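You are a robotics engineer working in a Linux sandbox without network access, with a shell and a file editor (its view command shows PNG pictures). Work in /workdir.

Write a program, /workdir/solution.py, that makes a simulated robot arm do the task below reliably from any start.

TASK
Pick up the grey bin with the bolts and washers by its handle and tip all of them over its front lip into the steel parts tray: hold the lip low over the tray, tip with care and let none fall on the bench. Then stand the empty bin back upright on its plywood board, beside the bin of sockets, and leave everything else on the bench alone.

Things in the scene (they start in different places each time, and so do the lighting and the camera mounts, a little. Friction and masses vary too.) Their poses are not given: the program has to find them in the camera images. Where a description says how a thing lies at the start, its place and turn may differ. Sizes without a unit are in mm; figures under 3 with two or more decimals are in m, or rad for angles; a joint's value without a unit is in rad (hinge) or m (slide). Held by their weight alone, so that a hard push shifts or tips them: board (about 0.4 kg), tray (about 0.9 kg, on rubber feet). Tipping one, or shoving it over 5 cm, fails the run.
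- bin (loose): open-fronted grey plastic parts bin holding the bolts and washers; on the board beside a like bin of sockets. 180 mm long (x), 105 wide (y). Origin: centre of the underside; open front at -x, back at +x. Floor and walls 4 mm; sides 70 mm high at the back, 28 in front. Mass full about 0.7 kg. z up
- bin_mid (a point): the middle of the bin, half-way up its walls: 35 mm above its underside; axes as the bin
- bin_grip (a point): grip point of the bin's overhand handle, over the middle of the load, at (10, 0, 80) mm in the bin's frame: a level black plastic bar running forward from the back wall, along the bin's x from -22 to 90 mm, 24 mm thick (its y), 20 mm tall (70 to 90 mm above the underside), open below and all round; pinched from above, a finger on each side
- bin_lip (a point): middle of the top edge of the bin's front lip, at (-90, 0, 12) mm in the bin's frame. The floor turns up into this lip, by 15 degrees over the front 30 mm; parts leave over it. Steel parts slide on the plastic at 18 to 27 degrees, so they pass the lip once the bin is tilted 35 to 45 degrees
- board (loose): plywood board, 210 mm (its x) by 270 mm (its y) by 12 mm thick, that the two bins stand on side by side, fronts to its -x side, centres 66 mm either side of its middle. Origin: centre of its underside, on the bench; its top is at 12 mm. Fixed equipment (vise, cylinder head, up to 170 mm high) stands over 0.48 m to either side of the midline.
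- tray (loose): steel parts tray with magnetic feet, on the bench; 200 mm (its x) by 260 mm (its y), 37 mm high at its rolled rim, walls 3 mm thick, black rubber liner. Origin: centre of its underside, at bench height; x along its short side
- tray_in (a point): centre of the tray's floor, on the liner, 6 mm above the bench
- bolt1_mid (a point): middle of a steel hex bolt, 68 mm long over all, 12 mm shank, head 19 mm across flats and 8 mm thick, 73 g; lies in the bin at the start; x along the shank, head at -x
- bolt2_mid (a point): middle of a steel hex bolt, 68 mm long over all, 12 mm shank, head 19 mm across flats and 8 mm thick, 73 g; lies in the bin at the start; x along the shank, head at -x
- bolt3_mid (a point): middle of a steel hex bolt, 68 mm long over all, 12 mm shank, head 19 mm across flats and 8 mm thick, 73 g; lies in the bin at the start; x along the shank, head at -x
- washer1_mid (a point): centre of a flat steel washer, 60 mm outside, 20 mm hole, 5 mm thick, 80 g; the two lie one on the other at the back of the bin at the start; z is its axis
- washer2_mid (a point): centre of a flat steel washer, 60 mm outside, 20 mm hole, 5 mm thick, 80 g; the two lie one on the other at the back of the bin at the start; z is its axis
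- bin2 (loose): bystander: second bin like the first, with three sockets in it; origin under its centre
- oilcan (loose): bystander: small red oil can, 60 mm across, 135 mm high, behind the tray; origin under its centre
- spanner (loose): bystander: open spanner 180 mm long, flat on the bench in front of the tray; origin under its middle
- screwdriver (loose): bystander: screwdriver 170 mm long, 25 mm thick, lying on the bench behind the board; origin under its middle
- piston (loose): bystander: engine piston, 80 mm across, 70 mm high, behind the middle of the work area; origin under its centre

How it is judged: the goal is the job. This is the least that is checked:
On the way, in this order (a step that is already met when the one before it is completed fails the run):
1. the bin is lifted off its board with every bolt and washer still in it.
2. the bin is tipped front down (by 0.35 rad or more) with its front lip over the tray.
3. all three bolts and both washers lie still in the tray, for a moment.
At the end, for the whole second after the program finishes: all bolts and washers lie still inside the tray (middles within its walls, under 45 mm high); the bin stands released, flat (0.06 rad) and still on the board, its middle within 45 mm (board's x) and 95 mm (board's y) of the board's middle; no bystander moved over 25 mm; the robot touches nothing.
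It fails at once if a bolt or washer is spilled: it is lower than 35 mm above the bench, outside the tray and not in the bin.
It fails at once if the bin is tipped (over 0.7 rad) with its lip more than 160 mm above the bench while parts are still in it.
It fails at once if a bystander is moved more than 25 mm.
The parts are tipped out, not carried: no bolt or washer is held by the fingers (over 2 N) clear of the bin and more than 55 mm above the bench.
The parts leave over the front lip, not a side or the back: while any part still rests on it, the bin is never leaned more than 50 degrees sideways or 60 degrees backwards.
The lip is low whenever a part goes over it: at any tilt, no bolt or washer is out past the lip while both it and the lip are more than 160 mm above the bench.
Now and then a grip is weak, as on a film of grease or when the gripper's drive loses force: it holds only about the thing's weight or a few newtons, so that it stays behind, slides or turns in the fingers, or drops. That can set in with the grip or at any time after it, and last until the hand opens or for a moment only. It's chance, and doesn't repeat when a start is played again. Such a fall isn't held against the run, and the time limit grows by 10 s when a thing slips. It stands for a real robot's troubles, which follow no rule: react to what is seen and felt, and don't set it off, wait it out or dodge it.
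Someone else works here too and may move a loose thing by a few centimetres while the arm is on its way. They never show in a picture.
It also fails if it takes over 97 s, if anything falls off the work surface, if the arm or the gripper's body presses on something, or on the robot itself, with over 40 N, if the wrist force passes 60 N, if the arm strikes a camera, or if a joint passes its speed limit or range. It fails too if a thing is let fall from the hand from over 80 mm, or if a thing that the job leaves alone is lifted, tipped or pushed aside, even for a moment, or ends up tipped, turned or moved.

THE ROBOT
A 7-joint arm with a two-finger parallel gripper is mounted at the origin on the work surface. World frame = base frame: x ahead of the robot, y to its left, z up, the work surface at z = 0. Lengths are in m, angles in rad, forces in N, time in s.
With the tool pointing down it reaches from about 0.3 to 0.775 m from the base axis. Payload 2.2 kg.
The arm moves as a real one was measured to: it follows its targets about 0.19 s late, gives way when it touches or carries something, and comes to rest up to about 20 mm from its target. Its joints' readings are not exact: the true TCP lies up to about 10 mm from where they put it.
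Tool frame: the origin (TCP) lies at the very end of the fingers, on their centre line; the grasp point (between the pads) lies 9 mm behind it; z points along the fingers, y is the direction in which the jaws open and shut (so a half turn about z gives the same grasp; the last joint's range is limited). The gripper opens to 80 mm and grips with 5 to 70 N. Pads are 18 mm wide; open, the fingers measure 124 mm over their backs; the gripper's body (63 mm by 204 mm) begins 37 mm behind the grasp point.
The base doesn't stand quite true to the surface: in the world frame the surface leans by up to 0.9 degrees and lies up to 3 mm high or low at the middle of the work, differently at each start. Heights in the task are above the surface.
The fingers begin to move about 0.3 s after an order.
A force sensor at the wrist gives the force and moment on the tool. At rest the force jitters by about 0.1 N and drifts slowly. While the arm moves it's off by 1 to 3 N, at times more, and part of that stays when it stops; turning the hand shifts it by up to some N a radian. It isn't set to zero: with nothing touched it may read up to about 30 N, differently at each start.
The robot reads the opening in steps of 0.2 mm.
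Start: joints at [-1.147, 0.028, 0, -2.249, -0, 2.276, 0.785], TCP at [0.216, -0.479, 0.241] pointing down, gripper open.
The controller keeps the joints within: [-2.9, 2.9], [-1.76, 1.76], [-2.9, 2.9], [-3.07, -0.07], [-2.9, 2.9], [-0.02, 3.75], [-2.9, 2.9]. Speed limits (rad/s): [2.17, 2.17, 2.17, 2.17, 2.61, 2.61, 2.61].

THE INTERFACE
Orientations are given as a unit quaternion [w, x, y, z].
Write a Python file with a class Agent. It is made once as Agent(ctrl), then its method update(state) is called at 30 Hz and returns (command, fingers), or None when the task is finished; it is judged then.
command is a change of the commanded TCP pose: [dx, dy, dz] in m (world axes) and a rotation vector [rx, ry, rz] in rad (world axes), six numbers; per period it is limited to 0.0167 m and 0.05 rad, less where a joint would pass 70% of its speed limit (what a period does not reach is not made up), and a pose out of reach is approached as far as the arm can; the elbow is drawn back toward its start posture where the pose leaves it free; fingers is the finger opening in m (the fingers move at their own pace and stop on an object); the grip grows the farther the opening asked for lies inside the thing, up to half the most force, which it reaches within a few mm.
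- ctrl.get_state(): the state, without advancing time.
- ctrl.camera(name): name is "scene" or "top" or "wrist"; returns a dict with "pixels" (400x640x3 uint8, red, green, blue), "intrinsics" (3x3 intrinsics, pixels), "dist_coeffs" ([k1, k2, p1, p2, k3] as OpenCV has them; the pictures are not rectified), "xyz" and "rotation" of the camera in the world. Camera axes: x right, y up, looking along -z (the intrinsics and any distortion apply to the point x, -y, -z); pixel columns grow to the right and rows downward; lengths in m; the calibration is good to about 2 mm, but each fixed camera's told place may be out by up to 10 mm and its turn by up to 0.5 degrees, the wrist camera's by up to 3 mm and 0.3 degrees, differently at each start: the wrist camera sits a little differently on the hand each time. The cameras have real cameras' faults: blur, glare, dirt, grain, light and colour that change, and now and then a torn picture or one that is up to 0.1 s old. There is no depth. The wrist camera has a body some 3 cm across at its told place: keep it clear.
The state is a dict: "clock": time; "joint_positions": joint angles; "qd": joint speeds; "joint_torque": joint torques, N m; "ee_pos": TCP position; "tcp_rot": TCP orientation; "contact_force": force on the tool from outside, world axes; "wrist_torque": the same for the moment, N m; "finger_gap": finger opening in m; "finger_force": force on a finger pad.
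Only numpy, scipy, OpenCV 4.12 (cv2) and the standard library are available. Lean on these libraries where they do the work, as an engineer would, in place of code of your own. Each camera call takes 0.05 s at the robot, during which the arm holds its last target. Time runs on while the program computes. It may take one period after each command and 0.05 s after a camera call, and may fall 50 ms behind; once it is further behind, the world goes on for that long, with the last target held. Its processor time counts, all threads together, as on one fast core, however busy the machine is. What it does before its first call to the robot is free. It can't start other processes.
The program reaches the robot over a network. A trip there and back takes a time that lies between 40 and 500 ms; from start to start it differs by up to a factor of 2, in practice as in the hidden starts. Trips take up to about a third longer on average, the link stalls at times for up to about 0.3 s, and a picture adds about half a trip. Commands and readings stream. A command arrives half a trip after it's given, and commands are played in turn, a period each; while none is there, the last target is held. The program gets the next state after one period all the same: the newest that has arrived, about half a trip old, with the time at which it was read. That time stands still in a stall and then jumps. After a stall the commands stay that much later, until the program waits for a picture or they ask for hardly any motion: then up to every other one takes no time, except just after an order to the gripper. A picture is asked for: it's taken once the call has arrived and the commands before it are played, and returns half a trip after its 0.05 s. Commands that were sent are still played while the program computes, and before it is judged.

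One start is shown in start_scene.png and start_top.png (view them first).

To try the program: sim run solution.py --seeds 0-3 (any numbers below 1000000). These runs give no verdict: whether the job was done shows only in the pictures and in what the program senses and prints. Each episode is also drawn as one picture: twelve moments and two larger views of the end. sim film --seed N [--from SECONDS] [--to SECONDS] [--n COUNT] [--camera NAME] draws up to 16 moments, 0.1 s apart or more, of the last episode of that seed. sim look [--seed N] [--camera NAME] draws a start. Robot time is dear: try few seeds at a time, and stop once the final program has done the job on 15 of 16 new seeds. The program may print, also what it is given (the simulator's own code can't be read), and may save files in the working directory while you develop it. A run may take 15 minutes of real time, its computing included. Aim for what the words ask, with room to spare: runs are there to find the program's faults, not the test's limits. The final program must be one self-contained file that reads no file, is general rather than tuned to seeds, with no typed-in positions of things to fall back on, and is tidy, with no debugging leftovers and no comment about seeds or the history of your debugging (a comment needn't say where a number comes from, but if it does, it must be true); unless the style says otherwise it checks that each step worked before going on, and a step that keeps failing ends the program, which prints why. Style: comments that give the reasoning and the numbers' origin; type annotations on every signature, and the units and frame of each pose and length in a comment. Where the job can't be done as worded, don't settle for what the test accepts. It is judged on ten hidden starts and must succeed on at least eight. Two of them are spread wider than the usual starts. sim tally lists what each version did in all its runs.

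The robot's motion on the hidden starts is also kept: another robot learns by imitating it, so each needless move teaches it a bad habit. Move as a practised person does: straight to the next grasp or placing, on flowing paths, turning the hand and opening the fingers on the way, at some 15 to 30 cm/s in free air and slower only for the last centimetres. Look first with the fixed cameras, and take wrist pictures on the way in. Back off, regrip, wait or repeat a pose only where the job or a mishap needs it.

View /workdir/start_scene.png

View /workdir/start_top.png

```bash
cd /workdir; ls -la; sim --help; sim run --help; sim look --help; sim film --help; nproc; python3 -c "import cv2,scipy,sys;print(cv2.__version__,scipy.__version__,sys.version)"; pip list 2>/dev/null
```

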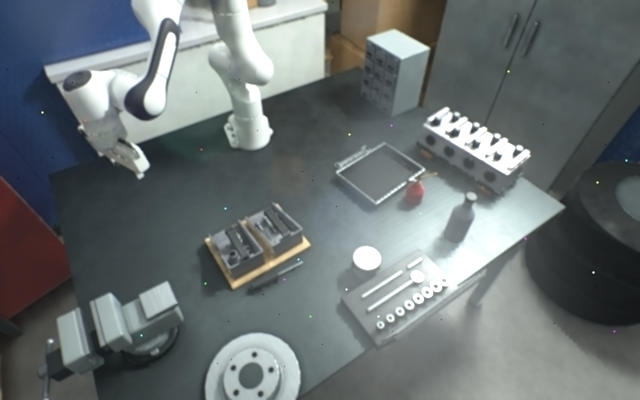

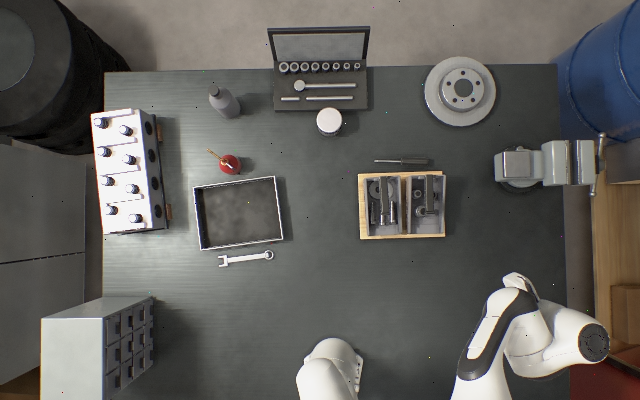

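```text
total 628
drwxr-xr-x  3 agent agent   4096 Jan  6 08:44 .
drwxr-xr-x 23 root  root    4096 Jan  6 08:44 ..
drwxr-xr-x  2 agent agent   4096 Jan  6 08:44 pics
-rw-r--r--  1 agent agent 306398 Jan  1  1970 start_scene.png
-rw-r--r--  1 agent agent 321094 Jan  1  1970 start_top.png
usage: sim [-h] {run,look,film,tally} ...

positional arguments:
  {run,look,film,tally}

options:
  -h, --help            show this help message and exit
usage: sim run [-h] [--seeds SEEDS] [--film] program

positional arguments:
  program

options:
  -h, --help     show this help message and exit
  --seeds SEEDS
  --film
usage: sim look [-h] [--seed SEED] [--camera CAMERA]

options:
  -h, --help       show this help message and exit
  --seed SEED
  --camera CAMERA
usage: sim film [-h] [--seed SEED] [--from START] [--to STOP] [--n N]
                [--camera CAMERA]

options:
  -h, --help       show this help message and exit
  --seed SEED
  --from START
  --to STOP
  --n N
  --camera CAMERA
4
4.12.0 1.16.1 3.13.15 (main, Aug  5 2026, 12:25:43) [GCC 15.3.0]
```

```bash
cd /workdir; for s in 0 1 2 3 4 5; do sim look --seed $s --camera top; done; sim look --seed 0 --camera wrist; sim look --seed 0; ls -la pics; sim tally
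```

```text
picture: /workdir/pics/look_1.png
picture: /workdir/pics/look_2.png
picture: /workdir/pics/look_3.png
picture: /workdir/pics/look_4.png
picture: /workdir/pics/look_5.png
picture: /workdir/pics/look_6.png
picture: /workdir/pics/look_7.png
picture: /workdir/pics/look_8.png
total 3152
drwxr-xr-x 2 agent agent   4096 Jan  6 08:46 .
drwxr-xr-x 3 agent agent   4096 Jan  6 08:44 ..
-rw-r--r-- 1 agent agent 319486 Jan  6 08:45 look_1.png
-rw-r--r-- 1 agent agent 333906 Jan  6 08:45 look_2.png
-rw-r--r-- 1 agent agent 610364 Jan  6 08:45 look_3.png
-rw-r--r-- 1 agent agent 464830 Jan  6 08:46 look_4.png
-rw-r--r-- 1 agent agent 337913 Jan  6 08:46 look_5.png
-rw-r--r-- 1 agent agent 307889 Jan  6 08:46 look_6.png
-rw-r--r-- 1 agent agent 380912 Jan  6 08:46 look_7.png
-rw-r--r-- 1 agent agent 449639 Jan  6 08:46 look_8.png
no runs yet
```

```bash
cd /workdir; python3 -c "
import cv2,numpy as np
I=[cv2.imread(f'pics/look_{i}.png') for i in range(1,9)]
print([i.shape for i in I])
cv2.imwrite('m.png',np.vstack([np.hstack(I[i:i+2]) for i in (0,2,4,6)]))"
```

View /workdir/m.png

```text
[(400, 640, 3), (400, 640, 3), (400, 640, 3), (400, 640, 3), (400, 640, 3), (400, 640, 3), (400, 640, 3), (400, 640, 3)]
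```

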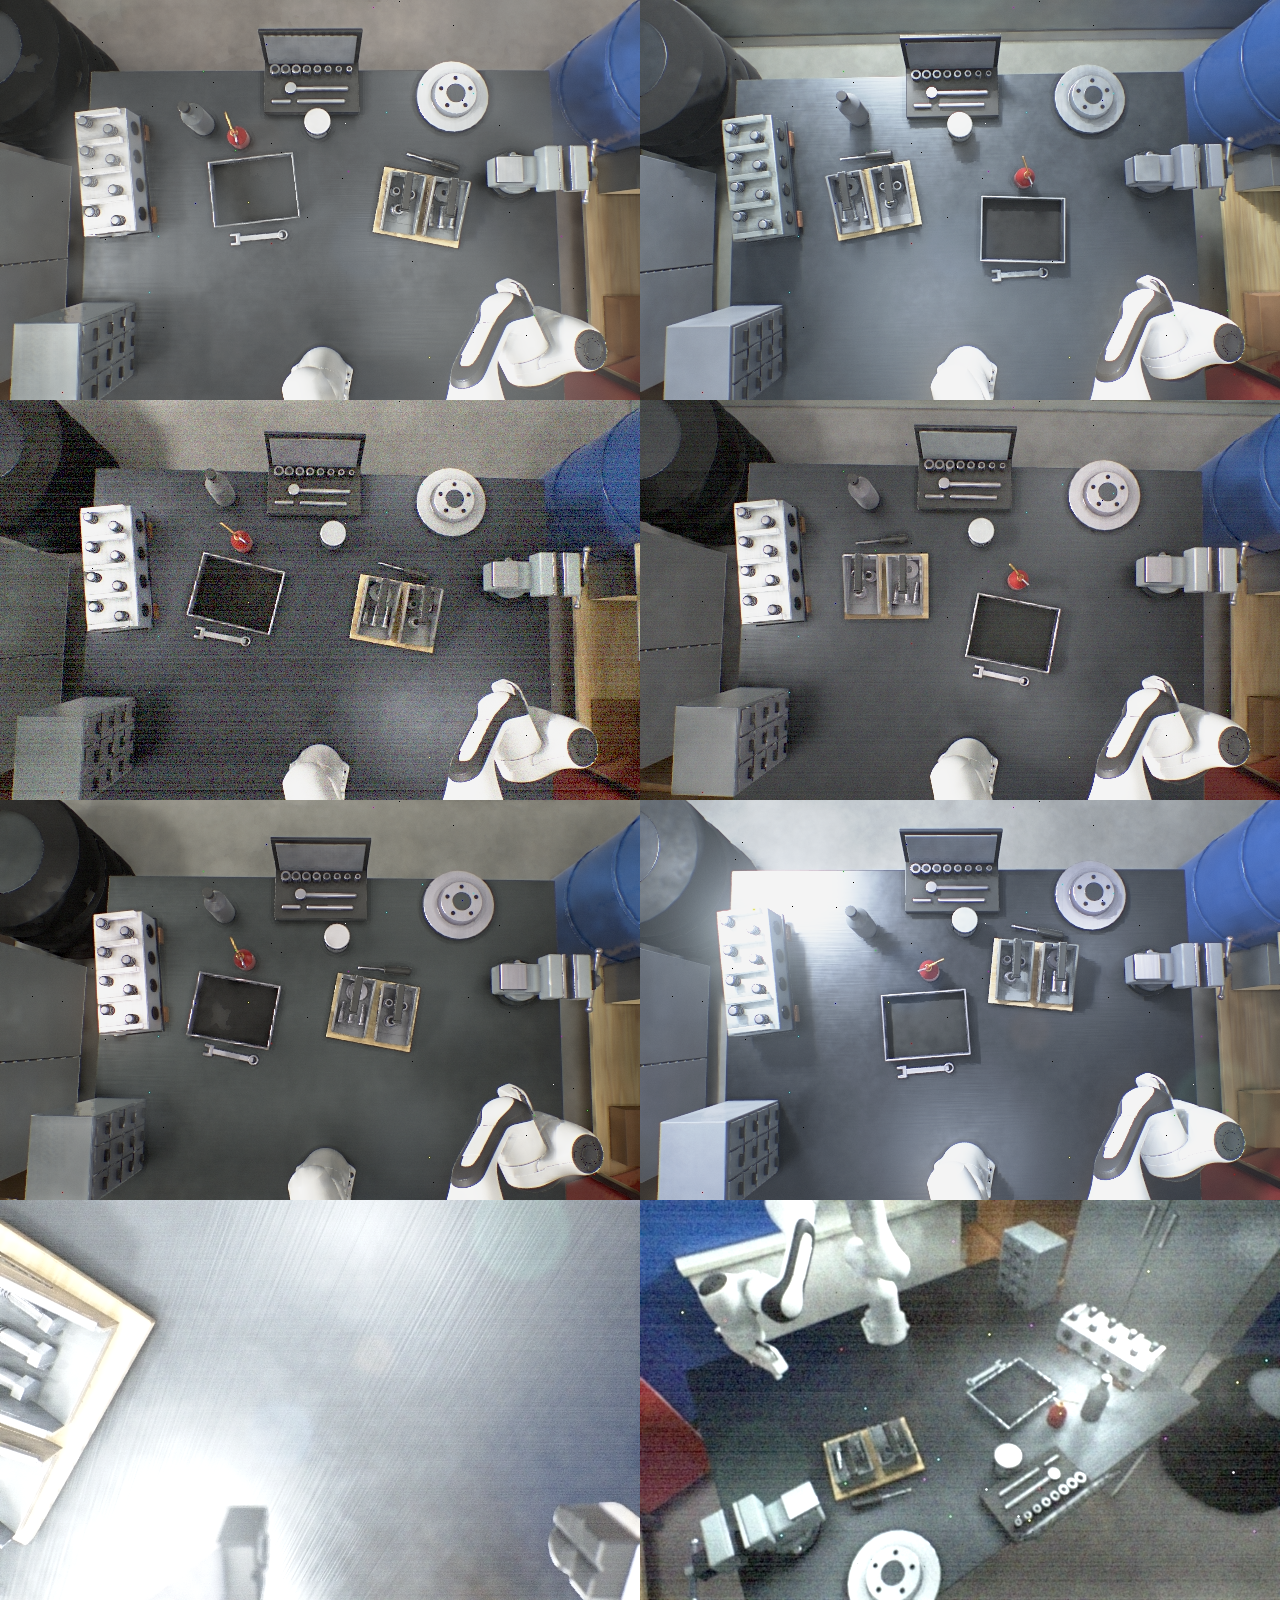

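```bash
cd /workdir; mkdir -p data dev; cat > dev/probe.py <<'E'
import numpy as np, pickle, time, os
np.set_printoptions(precision=4,suppress=True,linewidth=160)
class Agent:
    def __init__(s,ctrl):
        s.c=ctrl; s.n=0
    def update(s,st):
        s.n+=1
        if s.n==1:
            d={'state':st}
            for k in ('top','scene','wrist'):
                d[k]=s.c.camera(k); print(k,s.c.get_state()['clock'],d[k]['xyz'],d[k]['rotation'],d[k]['intrinsics'].ravel(),d[k]['dist_coeffs'])
            n=len([f for f in os.listdir('/workdir/data') if f.startswith('p')])
            pickle.dump(d,open(f'/workdir/data/p{n:03d}.pkl','wb'))
            if n<2: print(st)
        if s.n>2: return None
        return np.zeros(6),0.08
E
time sim run dev/probe.py --seeds 0-3; ls data
```

```text
seed 0: ran (2.22 s)
  peaks (forces smoothed over 0.04 s; joint_speed as a share of its limit): {'wrist_N': 0.11, 'joint_speed': 0.0}
  printed:
    top 0.1917 [ 0.4404 -0.0102  1.2235] [-0.703  -0.0272  0.0228  0.7103] [385.0167   0.     322.5444   0.     385.1333 201.2722   0.       0.       1.    ] [ 0.0059 -0.0444 -0.0001 -0.0001  0.03  ]
    scene 0.4417 [ 1.1408 -0.4341  1.0023] [0.8295 0.3065 0.1563 0.4399] [365.2889   0.     319.5      0.     365.2889 199.5      0.       0.       1.    ] [-0.05  0.06  0.    0.    0.  ]
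    wrist 0.7083 [ 0.2659 -0.5302  0.3283] [-0.2074  0.0341 -0.1577  0.9649] [391.39   0.   319.61   0.   390.83 195.37   0.     0.     1.  ] [-0.0549  0.062   0.0002 -0.     -0.021 ]
seed 1: ran (2.03 s)
  peaks (forces smoothed over 0.04 s; joint_speed as a share of its limit): {'wrist_N': 0.04, 'joint_speed': 0.0}
  printed:
    top 0.15 [0.4331 0.0131 1.2397] [-0.6995 -0.0255  0.0232  0.7138] [385.0167   0.     322.5444   0.     385.1333 201.2722   0.       0.       1.    ] [ 0.0059 -0.0444 -0.0001 -0.0001  0.03  ]
    scene 0.3333 [ 1.1569 -0.4452  0.9535] [0.8305 0.3195 0.1634 0.426 ] [365.2889   0.     319.5      0.     365.2889 199.5      0.       0.       1.    ] [-0.05  0.06  0.    0.    0.  ]
    wrist 0.5583 [ 0.2659 -0.5302  0.3283] [-0.2074  0.0341 -0.1577  0.9649] [391.39   0.   319.61   0.   390.83 195.37   0.     0.     1.  ] [-0.0549  0.062   0.0002 -0.     -0.021 ]
    {'clock': 0.0, 'joint_positions': array([-1.1471,  0.035 ,  0.0001, -2.2481,  0.    ,  2.2764,  0.7854]), 'qd': array([-0.0021, -0.0005,  0.0025,  0.0016,  0.0014,  0.0014,  0.0007]), 'joint_torque': array([  0.3232, -30.2519,   0.4045,  21.505 ,   0.4969,   2.477 ,  -0.0187]), 'ee_pos': array([ 0.2157, -0.4782,  0.2376]), 'tcp_rot': array([-0.0018,  0.84  , -0.5426, -0.0028]), 'contact_force': array([ 1.0241, -6.3803, -2.9134]), 'wrist_torque': array([ 0.0158, -0.0074,  0.0049]), 'finger_force': 0.0, 'finger_gap': 0.080484}
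seed 2: ran (2.19 s)
  peaks (forces smoothed over 0.04 s; joint_speed as a share of its limit): {'wrist_N': 0.05, 'joint_speed': 0.0}
  printed:
    top 0.2417 [0.4293 0.0141 1.2479] [ 0.7116  0.0237 -0.0335 -0.7014] [385.0167   0.     322.5444   0.     385.1333 201.2722   0.       0.       1.    ] [ 0.0059 -0.0444 -0.0001 -0.0001  0.03  ]
    scene 0.4583 [ 1.156  -0.4266  0.9819] [0.8296 0.3024 0.1616 0.4406] [365.2889   0.     319.5      0.     365.2889 199.5      0.       0.       1.    ] [-0.05  0.06  0.    0.    0.  ]
    wrist 0.7 [ 0.2659 -0.5302  0.3283] [-0.2074  0.0341 -0.1577  0.9649] [391.39   0.   319.61   0.   390.83 195.37   0.     0.     1.  ] [-0.0549  0.062   0.0002 -0.     -0.021 ]
    {'clock': 0.0, 'joint_positions': array([-1.1471,  0.035 ,  0.0001, -2.2481, -0.    ,  2.2764,  0.7854]), 'qd': array([ 0.0015,  0.0012,  0.0013, -0.0021,  0.001 ,  0.0008,  0.0005]), 'joint_torque': array([ -0.229 , -30.1933,  -0.1693,  21.5119,   0.4851,   2.4753,  -0.0506]), 'ee_pos': array([ 0.2157, -0.4782,  0.2376]), 'tcp_rot': array([-0.0018,  0.84  , -0.5426, -0.0028]), 'contact_force': array([-0.259 , -2.4728, -9.6869]), 'wrist_torque': array([ 0.0706, -0.1374,  0.0318]), 'finger_force': 0.0, 'finger_gap': 0.080484}
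seed 3: ran (2.32 s)
  peaks (forces smoothed over 0.04 s; joint_speed as a share of its limit): {'wrist_N': 0.06, 'joint_speed': 0.0}
  printed:
    top 0.2083 [0.4266 0.0052 1.2452] [ 0.715   0.0257 -0.0176 -0.6985] [385.0167   0.     322.5444   0.     385.1333 201.2722   0.       0.       1.    ] [ 0.0059 -0.0444 -0.0001 -0.0001  0.03  ]
    scene 0.4917 [ 1.1444 -0.4351  0.9921] [0.8314 0.2986 0.1548 0.4424] [365.2889   0.     319.5      0.     365.2889 199.5      0.       0.       1.    ] [-0.05  0.06  0.    0.    0.  ]
    wrist 0.7833 [ 0.2659 -0.5302  0.3283] [-0.2074  0.0341 -0.1577  0.9649] [391.39   0.   319.61   0.   390.83 195.37   0.     0.     1.  ] [-0.0549  0.062   0.0002 -0.     -0.021 ]
seed 0 drawn, picture: /workdir/pics/film_4_0.png
seed 1 drawn, picture: /workdir/pics/film_4_1.png
seed 2 drawn, picture: /workdir/pics/film_4_2.png
seed 3 drawn, picture: /workdir/pics/film_4_3.png
4 run
p000.pkl
p001.pkl
p002.pkl
p003.pkl

real	0m8.859s
user	0m0.023s
sys	0m0.004s
```

```bash
cd /workdir; sim run dev/probe.py --seeds 4-19 | grep -E "^seed.*ran"; cat > dev/kin.py <<'E'
import numpy as np
from scipy.spatial.transform import Rotation as R
DH=[(0,.333,0),(0,0,-np.pi/2),(0,.316,np.pi/2),(.0825,0,np.pi/2),(-.0825,.384,-np.pi/2),(0,0,np.pi/2),(.088,0,np.pi/2)]
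def fk(q,tool=0.107+0.1034+0.009,frames=False):
    T=np.eye(4);F=[]
    for (a,d,al),t in zip(DH,q):
        c,s,ca,sa=np.cos(t),np.sin(t),np.cos(al),np.sin(al)
        T=T@np.array([[c,-s,0,a],[s*ca,c*ca,-sa,-d*sa],[s*sa,c*sa,ca,d*ca],[0,0,0,1]]);F.append(T)
    E=np.eye(4);E[:3,:3]=R.from_euler('z',-np.pi/4).as_matrix();E[2,3]=tool
    return (T@E,F) if frames else T@E
def Q(q): return R.from_quat(q,scalar_first=True)
E
python3 -c "
import sys;sys.path.insert(0,'dev')
from kin import *;import pickle,cv2
np.set_printoptions(precision=4,suppress=True)
d=pickle.load(open('data/p000.pkl','rb'));s=d['state']
print(fk(s['joint_positions']),s['ee_pos'],Q(s['tcp_rot']).as_matrix())
Rt=Q(s['tcp_rot']);print(Rt.inv().apply(d['wrist']['xyz']-s['ee_pos']),(Rt.inv()*Q(d['wrist']['rotation'])).as_matrix())
I=[pickle.load(open(f'data/p{i:03d}.pkl','rb'))['top']['pixels'][70:330,120:520,::-1] for i in range(20)]
cv2.imwrite('m.png',np.vstack([np.hstack(I[i:i+4]) for i in range(0,20,4)]))
"
```

View /workdir/m.png

```text
seed 4: ran (2.13 s)
seed 5: ran (2.2 s)
seed 6: ran (2.1 s)
seed 7: ran (2.07 s)
seed 8: ran (2.08 s)
seed 9: ran (1.96 s)
seed 10: ran (2.04 s)
seed 11: ran (2.11 s)
seed 12: ran (2.03 s)
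seed 13: ran (2.05 s)
seed 14: ran (2.23 s)
seed 15: ran (2.2 s)
seed 16: ran (2.22 s)
seed 17: ran (2.16 s)
seed 18: ran (2.24 s)
seed 19: ran (2.36 s)
[[ 0.4112 -0.9115 -0.0028  0.2157]
 [-0.9115 -0.4112  0.0061 -0.4782]
 [-0.0067 -0.     -1.      0.2374]
 [ 0.      0.      0.      1.    ]] [ 0.2157 -0.4782  0.2376] [[ 0.4112 -0.9115 -0.0028]
 [-0.9115 -0.4112  0.0061]
 [-0.0067 -0.     -1.    ]]
[ 0.0674 -0.0244 -0.0911] [[-0.0004  0.95    0.3121]
 [ 1.      0.0005 -0.0002]
 [-0.0003  0.3121 -0.95  ]]
```

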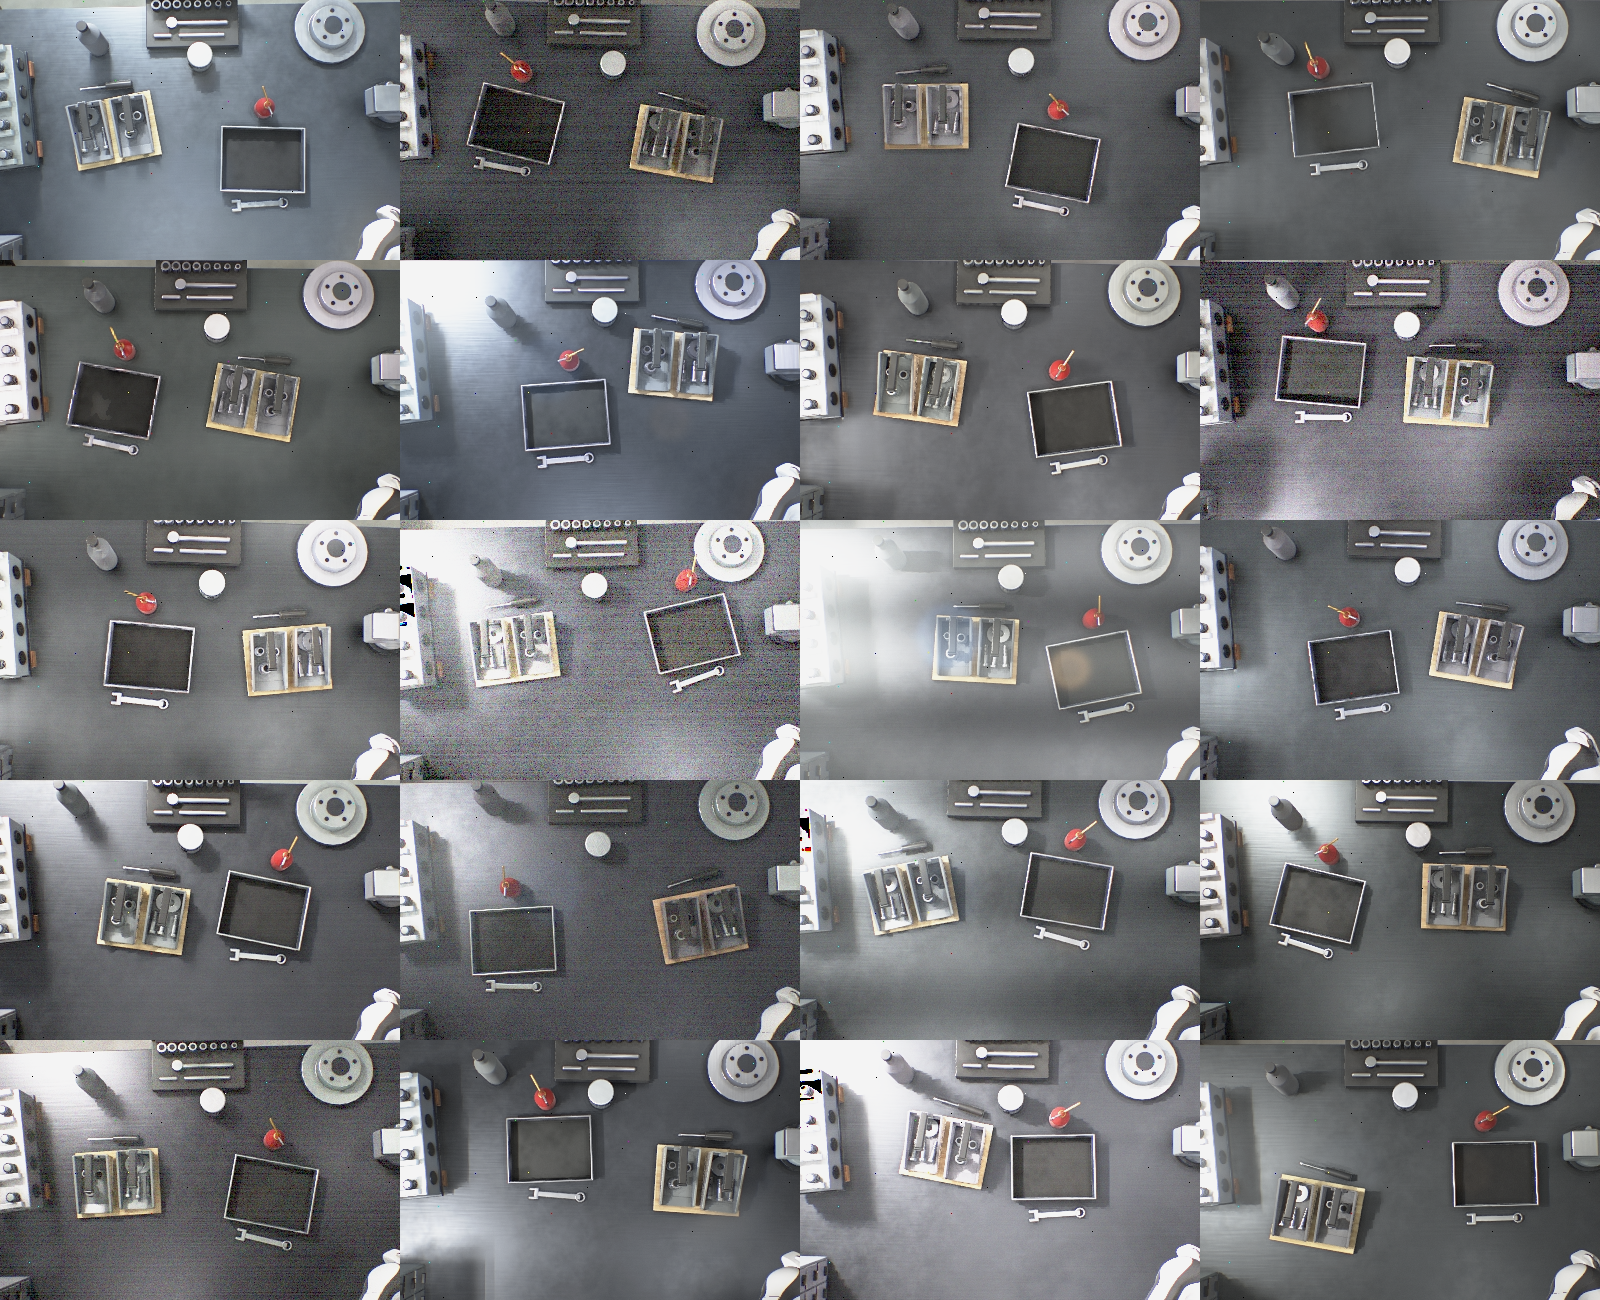

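```bash
cd /workdir; cat > dev/v0.py <<'E'
import sys;sys.path.insert(0,'dev')
from kin import *;import pickle,cv2,time,glob
np.set_printoptions(precision=3,suppress=True)
class View:
    def __init__(s,d):
        s.img=d['pixels'];s.K=np.array(d['intrinsics']);s.D=np.array(d['dist_coeffs']);s.p=np.array(d['xyz']);s.R=Q(d['rotation']).as_matrix()@np.diag([1,-1,-1])
    def proj(s,P):
        c=(P-s.p)@s.R;x=c[...,0]/c[...,2];y=c[...,1]/c[...,2];r=x*x+y*y;k1,k2,p1,p2,k3=s.D
        f=1+r*(k1+r*(k2+r*k3))
        return np.stack([s.K[0,0]*(x*f+2*p1*x*y+p2*(r+2*x*x))+s.K[0,2],s.K[1,1]*(y*f+p1*(r+2*y*y)+2*p2*x*y)+s.K[1,2]],-1)
    def ortho(s,img,c,yaw,z,hx,hy,res):
        X,Y=np.meshgrid(np.arange(-hx,hx+1e-9,res),np.arange(-hy,hy+1e-9,res),indexing='ij')
        P=np.stack([c[0]+X*np.cos(yaw)-Y*np.sin(yaw),c[1]+X*np.sin(yaw)+Y*np.cos(yaw),X*0+z],-1)
        return cv2.remap(img,s.proj(P).astype(np.float32),None,cv2.INTER_CUBIC,borderMode=cv2.BORDER_REPLICATE)
def rect(hx,hy,yaw,res,n=50):
    k=np.zeros((2*n+1,2*n+1),np.uint8)
    c=np.array([[hx,hy],[hx,-hy],[-hx,-hy],[-hx,hy]])@np.array([[np.cos(yaw),np.sin(yaw)],[-np.sin(yaw),np.cos(yaw)]])/res+n
    cv2.polylines(k,[np.round(c[:,::-1]*16).astype(np.int32)],True,255,1,cv2.LINE_AA,4);k=k.astype(np.float32);return k/k.sum()
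def search(f,kf,res):
    best=(-9,)
    for a in np.arange(-.6,.61,.03):
        m=cv2.matchTemplate(f,kf(a),cv2.TM_CCORR);i=np.unravel_index(m.argmax(),m.shape)
        if m[i]>best[0]:best=(m[i],.52-.4+(i[0]+50)*res,-.6+(i[1]+50)*res,a)
    return np.array(best)
def find(v):
    res=.004
    im=cv2.GaussianBlur(v.img.astype(np.float32),(0,0),.7)
    g=v.ortho(im.mean(2),(.52,0),0,.036,.4,.6,res)
    t=cv2.morphologyEx(g,cv2.MORPH_TOPHAT,np.ones((5,5)));t=np.minimum(t,30)/30
    tray=search(t,lambda a:rect(.099,.129,a,res)-.5*rect(.085,.115,a,res)-.5*rect(.112,.142,a,res),res)
    y=v.ortho(im@np.float32([.6,.4,-1]),(.52,0),0,.012,.4,.6,res)
    y=np.clip(y-cv2.blur(y,(41,41)),-10,25)/25
    board=search(y,lambda a:rect(.099,.129,a,res)-rect(.114,.144,a,res),res)
    return tray,board
if __name__=='__main__':
  I=[];J=[]
  for f in sorted(glob.glob('data/p*.pkl')):
    d=pickle.load(open(f,'rb'));v=View(d['top']);t0=time.process_time();t,b=find(v);print(f,t,b,time.process_time()-t0)
    I.append(v.ortho(v.img,b[1:3],b[3],.02,.125,.16,.0008)[::-1,::-1,::-1])
    v=View(d['scene']);J.append(v.ortho(v.img,b[1:3],b[3],.02,.125,.16,.0008)[::-1,::-1,::-1])
  cv2.imwrite('m.png',np.vstack([np.hstack(I[i:i+4]) for i in range(0,20,4)]))
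  cv2.imwrite('m2.png',np.vstack([np.hstack(J[i:i+4]) for i in range(0,20,4)]))
E
python3 dev/v0.py
```

View /workdir/m.png

```text
data/p000.pkl [ 0.909  0.428 -0.168 -0.06 ] [0.72  0.528 0.304 0.18 ] 0.17649451900000002
data/p001.pkl [ 0.725  0.552  0.272 -0.21 ] [ 0.807  0.496 -0.24  -0.18 ] 0.08128672199999998
data/p002.pkl [ 0.848  0.408 -0.136 -0.18 ] [0.749 0.548 0.268 0.03 ] 0.07908283999999988
data/p003.pkl [0.825 0.564 0.212 0.12 ] [ 0.726  0.508 -0.316 -0.21 ] 0.07945293100000006
data/p004.pkl [ 0.901  0.492  0.3   -0.18 ] [ 0.929  0.492 -0.144 -0.18 ] 0.07822405100000007
data/p005.pkl [0.93  0.44  0.116 0.06 ] [ 0.609  0.592 -0.228 -0.12 ] 0.07943112100000005
data/p006.pkl [ 0.928  0.44  -0.2    0.15 ] [ 0.891  0.528  0.284 -0.12 ] 0.07904661999999996
data/p007.pkl [ 0.832  0.58   0.252 -0.09 ] [ 0.797  0.528 -0.152 -0.06 ] 0.07945586100000002
data/p008.pkl [ 0.924  0.5    0.152 -0.06 ] [ 0.893  0.5   -0.284  0.12 ] 0.07890258099999992
data/p009.pkl [ 0.763  0.584 -0.276  0.21 ] [0.435 0.548 0.288 0.06 ] 0.0803854009999998
data/p010.pkl [ 0.942  0.456 -0.264  0.18 ] [ 0.862  0.524  0.108 -0.06 ] 0.07873481999999998
data/p011.pkl [0.82  0.444 0.148 0.18 ] [ 0.788  0.508 -0.244 -0.15 ] 0.08036952099999994
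data/p012.pkl [ 0.905  0.524 -0.188 -0.21 ] [ 0.969  0.508  0.192 -0.12 ] 0.07875211999999987
data/p013.pkl [0.77  0.436 0.3   0.06 ] [ 0.909  0.48  -0.3    0.21 ] 0.08077707099999998
data/p014.pkl [ 0.872  0.568 -0.192 -0.15 ] [0.637 0.54  0.296 0.18 ] 0.07986312100000026
data/p015.pkl [ 0.802  0.536  0.296 -0.21 ] [ 0.856  0.564 -0.172 -0.03 ] 0.07976340000000004
data/p016.pkl [ 0.801  0.452 -0.2   -0.21 ] [0.748 0.5   0.292 0.03 ] 0.07859821
data/p017.pkl [0.808 0.568 0.2   0.06 ] [ 0.861  0.48  -0.272 -0.06 ] 0.08030493999999999
data/p018.pkl [ 0.911  0.52  -0.132  0.03 ] [ 0.553  0.568  0.208 -0.18 ] 0.07922073099999993
data/p019.pkl [ 0.943  0.528 -0.284  0.03 ] [ 0.974  0.4    0.276 -0.18 ] 0.08214267099999972
```

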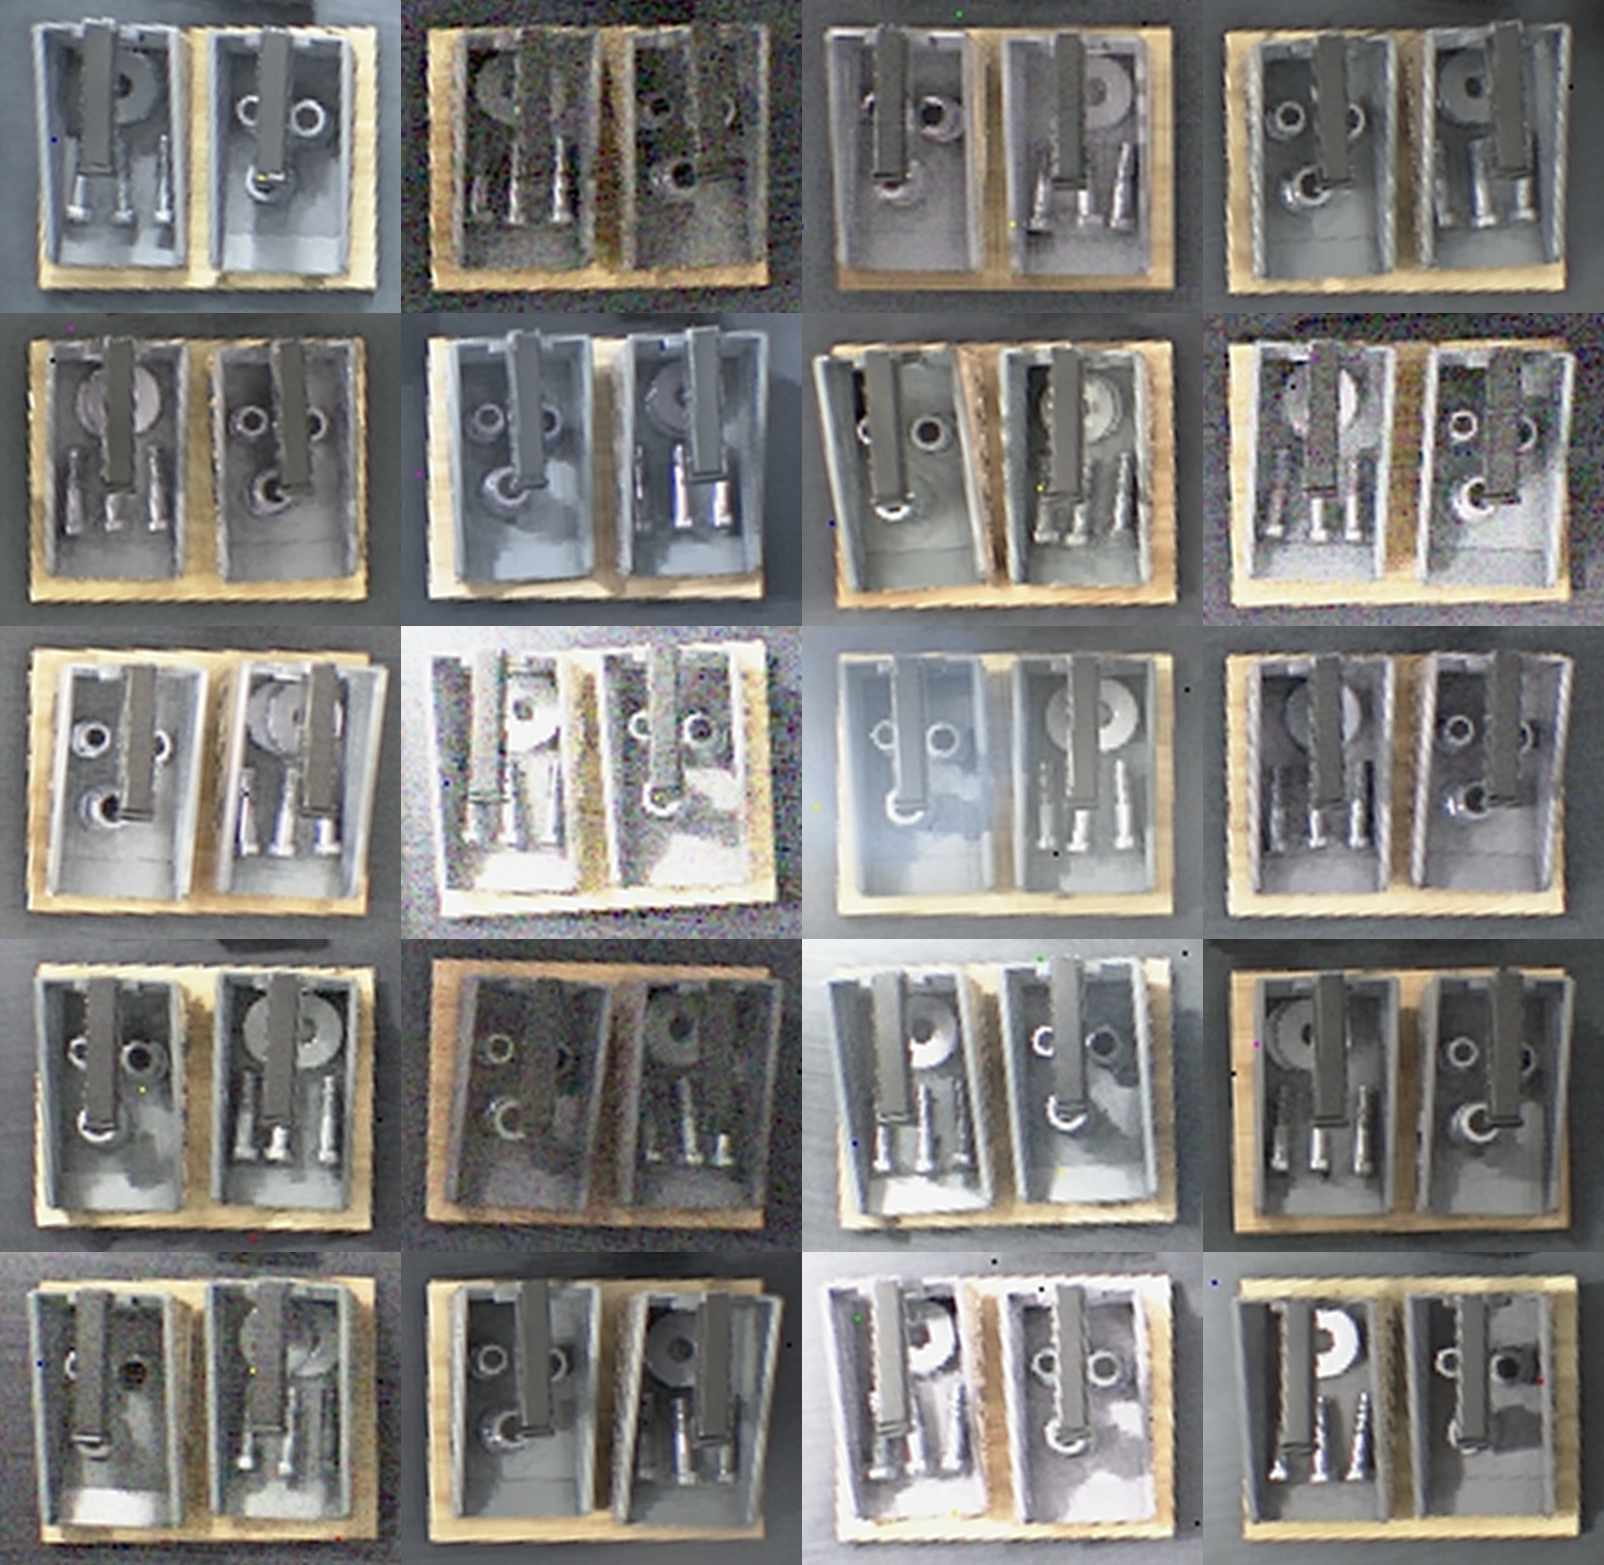

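```bash
cd /workdir; cat > dev/ik.py <<'E'
import sys;sys.path.insert(0,'dev')
from kin import *
np.set_printoptions(precision=2,suppress=True,linewidth=150)
q0=np.array([-1.147,0.028,0,-2.249,0,2.276,0.785])
def go(q,p,Rm,n=150):
    for i in range(n):
        T,F=fk(q,frames=True)
        J=np.array([np.r_[np.cross(f[:3,2],T[:3,3]-f[:3,3]),f[:3,2]] for f in F]).T
        e=np.r_[p-T[:3,3],R.from_matrix(Rm@T[:3,:3].T).as_rotvec()]
        e*=min(1,.03/np.linalg.norm(e)+1e-9)
        Ji=np.linalg.pinv(J);q=q+Ji@e+(np.eye(7)-Ji@J)@(q0-q)*NS
    return q,F
D=R.from_euler('x',np.pi)
for NS in (0.0,0.02):
 for x,y in [(.36,.13),(.40,.14),(.4,-.14),(.42,.3),(.42,-.3),(.6,.3),(.6,-.13)]:
  for yaw in (0,np.arctan2(y,x)):
    q,_=go(q0,np.array([x,y,.2]),(R.from_euler('z',yaw)*D).as_matrix())
    for th in np.radians([20,40,55]):
        Rb=R.from_euler('ZY',[yaw,-th]);p=np.array([x+.015,y,.05])+Rb.apply([.1,0,.071-.012])
        q,F=go(q,p,(Rb*D).as_matrix(),40)
    print(NS,x,y,round(yaw,2),q,F[5][:3,3])
E
python3 dev/ik.py
cat > dev/probe2.py <<'E'
import sys;sys.path.insert(0,'/workdir/dev')
import os
E
sed -n '1,$p' dev/kin.py > dev/probe2.py; sed -n '2,/^if __name__/p' dev/v0.py | sed '$d' | sed 's/from kin import \*;//' >> dev/probe2.py; cat >> dev/probe2.py <<'E'
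D=R.from_euler('x',np.pi)
class Agent:
    def __init__(s,ctrl):
        s.c=ctrl; s.g=s.run(); s.log=[]; s.pics=[]
    def update(s,st):
        s.st=st
        return next(s.g,None)
    def pic(s,k):
        d=s.c.camera(k);s.pics.append((k,d,s.c.get_state()));return d
    def move(s,p,r,T,f=.06):
        p0,r0=s.p,s.r;w=(r*r0.inv()).as_rotvec();n=int(T*30)
        for i in range(1,n+1):
            u=i/n;u=u**3*(10-15*u+6*u*u);pn=p0+u*(p-p0);rn=R.from_rotvec(w*u)*r0
            c=np.r_[pn-s.p,(rn*s.r.inv()).as_rotvec()];s.p,s.r=pn,rn
            s.log.append((s.st,s.p,s.r.as_quat()));yield c,f
    def run(s):
        s.p=s.st['ee_pos'];s.r=Q(s.st['tcp_rot'])
        t,b=find(View(s.pic('top')));s.pic('scene')
        Rb=R.from_euler('z',b[3]);side=np.random.default_rng(int(b[0]*1e6)).choice([-1,1])
        g=np.r_[b[1:3],.092]+Rb.apply([.01,.066*side,0])
        yield from s.move(g+[0,0,.13],Rb*D,2.8);s.pic('wrist')
        yield from s.move(g+[0,0,.05],Rb*D,.8);s.pic('wrist')
        yield from s.move(g+[0,0,.05],Rb*D,.6);s.pic('wrist')
        pickle.dump(dict(log=s.log,pics=s.pics,t=t,b=b,side=side),open('/workdir/data/w%06d.pkl'%(int(b[0]*1e6)),'wb'))
E
sim run dev/probe2.py --seeds 9-16 | grep -v drawn
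```

```text
0.0 0.36 0.13 0 [-0.44 -0.29  0.89 -2.81 -2.6   2.73  3.85] [0.25 0.12 0.36]
0.0 0.36 0.13 0.35 [ 1.18  0.45 -0.87 -3.04 -0.2   4.33  1.15] [0.18 0.03 0.22]
0.0 0.4 0.14 0 [-0.19 -0.1   0.56 -2.72 -2.53  2.66  3.64] [0.29 0.11 0.36]
0.0 0.4 0.14 0.34 [ 1.34  0.62 -1.07 -2.91 -0.31  4.28  1.38] [0.23 0.02 0.23]
0.0 0.4 -0.14 0 [-1.88  1.16  1.43 -2.92  0.41  4.03 -0.7 ] [ 0.24 -0.05  0.29]
0.0 0.4 -0.14 -0.34 [ 0.39  0.4  -0.73 -2.93 -0.14  4.21  1.09] [ 0.2  -0.09  0.22]
0.0 0.42 0.3 0 [ 0.19  0.15  0.5  -2.47 -2.02  2.47  3.28] [0.3  0.25 0.35]
0.0 0.42 0.3 0.62 [ 1.51  0.68 -1.02 -2.64 -0.39  4.12  1.48] [0.3  0.13 0.24]
0.0 0.42 -0.3 0 [-2.1   1.05  1.42 -2.62  0.52  3.52 -0.91] [ 0.27 -0.21  0.3 ]
0.0 0.42 -0.3 -0.62 [-0.24  0.41 -0.38 -2.68 -0.08  4.02  0.97] [ 0.25 -0.19  0.22]
0.0 0.6 0.3 0 [ 0.38  0.48  0.08 -1.95 -2.03  2.7   3.09] [0.48 0.23 0.34]
0.0 0.6 0.3 0.46 [ 1.08  0.81 -0.84 -2.1  -0.56  3.84  1.69] [0.47 0.15 0.25]
0.0 0.6 -0.13 0 [-0.58  0.54  0.27 -2.34 -0.33  3.8   0.73] [ 0.39 -0.13  0.22]
0.0 0.6 -0.13 -0.21 [ 0.23  0.58 -0.52 -2.35 -0.25  3.86  1.2 ] [ 0.4  -0.12  0.23]
0.02 0.36 0.13 0 [ 0.04 -0.21  0.36 -2.84 -2.52  2.66  3.66] [0.25 0.11 0.36]
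0.02 0.36 0.13 0.35 [-0.05  0.31  0.38 -3.05  0.04  4.3   0.66] [0.16 0.07 0.22]
0.02 0.4 0.14 0 [-0.19 -0.1   0.56 -2.72 -2.53  2.66  3.64] [0.29 0.11 0.36]
0.02 0.4 0.14 0.34 [ 0.06  0.31  0.26 -2.94  0.03  4.2   0.69] [0.2  0.07 0.22]
0.02 0.4 -0.14 0 [-1.4   0.42  0.79 -2.92 -0.4   4.03  0.41] [ 0.2  -0.11  0.22]
0.02 0.4 -0.14 -0.34 [-0.45  0.31  0.14 -2.94  0.05  4.2   0.74] [ 0.21 -0.06  0.22]
0.02 0.42 0.3 0 [-0.12  0.19  0.81 -2.48 -2.03  2.42  3.25] [0.3  0.24 0.35]
0.02 0.42 0.3 0.62 [ 0.31  0.4   0.3  -2.68  0.05  4.02  0.64] [0.25 0.18 0.22]
0.02 0.42 -0.3 0 [-1.98  0.78  1.06 -2.61 -0.61  3.53  0.18] [ 0.22 -0.25  0.23]
0.02 0.42 -0.3 -0.62 [-0.67  0.38  0.08 -2.68  0.05  4.02  0.74] [ 0.26 -0.17  0.22]
0.02 0.6 0.3 0 [ 0.16  0.5   0.34 -1.96 -2.05  2.62  3.03] [0.48 0.23 0.34]
0.02 0.6 0.3 0.46 [ 0.38  0.6   0.09 -2.17  0.03  3.73  0.71] [0.41 0.21 0.22]
0.02 0.6 -0.13 0 [-0.68  0.56  0.39 -2.35 -0.26  3.78  0.63] [ 0.39 -0.12  0.22]
0.02 0.6 -0.13 -0.21 [-0.28  0.51  0.09 -2.36  0.05  3.84  0.72] [ 0.4  -0.08  0.22]
seed 9: ran (6.56 s, 0.09 s of it while the program computed)
  peaks (forces smoothed over 0.04 s; joint_speed as a share of its limit): {'wrist_N': 1.11, 'joint_speed': 0.35}
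seed 10: ran (7.07 s, 0.08 s of it while the program computed)
  peaks (forces smoothed over 0.04 s; joint_speed as a share of its limit): {'wrist_N': 1.06, 'joint_speed': 0.17}
seed 11: ran (6.93 s, 0.08 s of it while the program computed)
  peaks (forces smoothed over 0.04 s; joint_speed as a share of its limit): {'wrist_N': 1.04, 'joint_speed': 0.34}
seed 12: ran (6.77 s, 0.08 s of it while the program computed)
  peaks (forces smoothed over 0.04 s; joint_speed as a share of its limit): {'wrist_N': 1.79, 'joint_speed': 0.32}
seed 13: ran (6.65 s, 0.09 s of it while the program computed)
  peaks (forces smoothed over 0.04 s; joint_speed as a share of its limit): {'wrist_N': 1.12, 'joint_speed': 0.19}
seed 14: ran (7.03 s, 0.09 s of it while the program computed)
  peaks (forces smoothed over 0.04 s; joint_speed as a share of its limit): {'wrist_N': 1.08, 'joint_speed': 0.36}
seed 15: ran (6.92 s, 0.09 s of it while the program computed)
  peaks (forces smoothed over 0.04 s; joint_speed as a share of its limit): {'wrist_N': 1.11, 'joint_speed': 0.15}
seed 16: ran (7.0 s, 0.09 s of it while the program computed)
  peaks (forces smoothed over 0.04 s; joint_speed as a share of its limit): {'wrist_N': 1.07, 'joint_speed': 0.43}
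8 run
```

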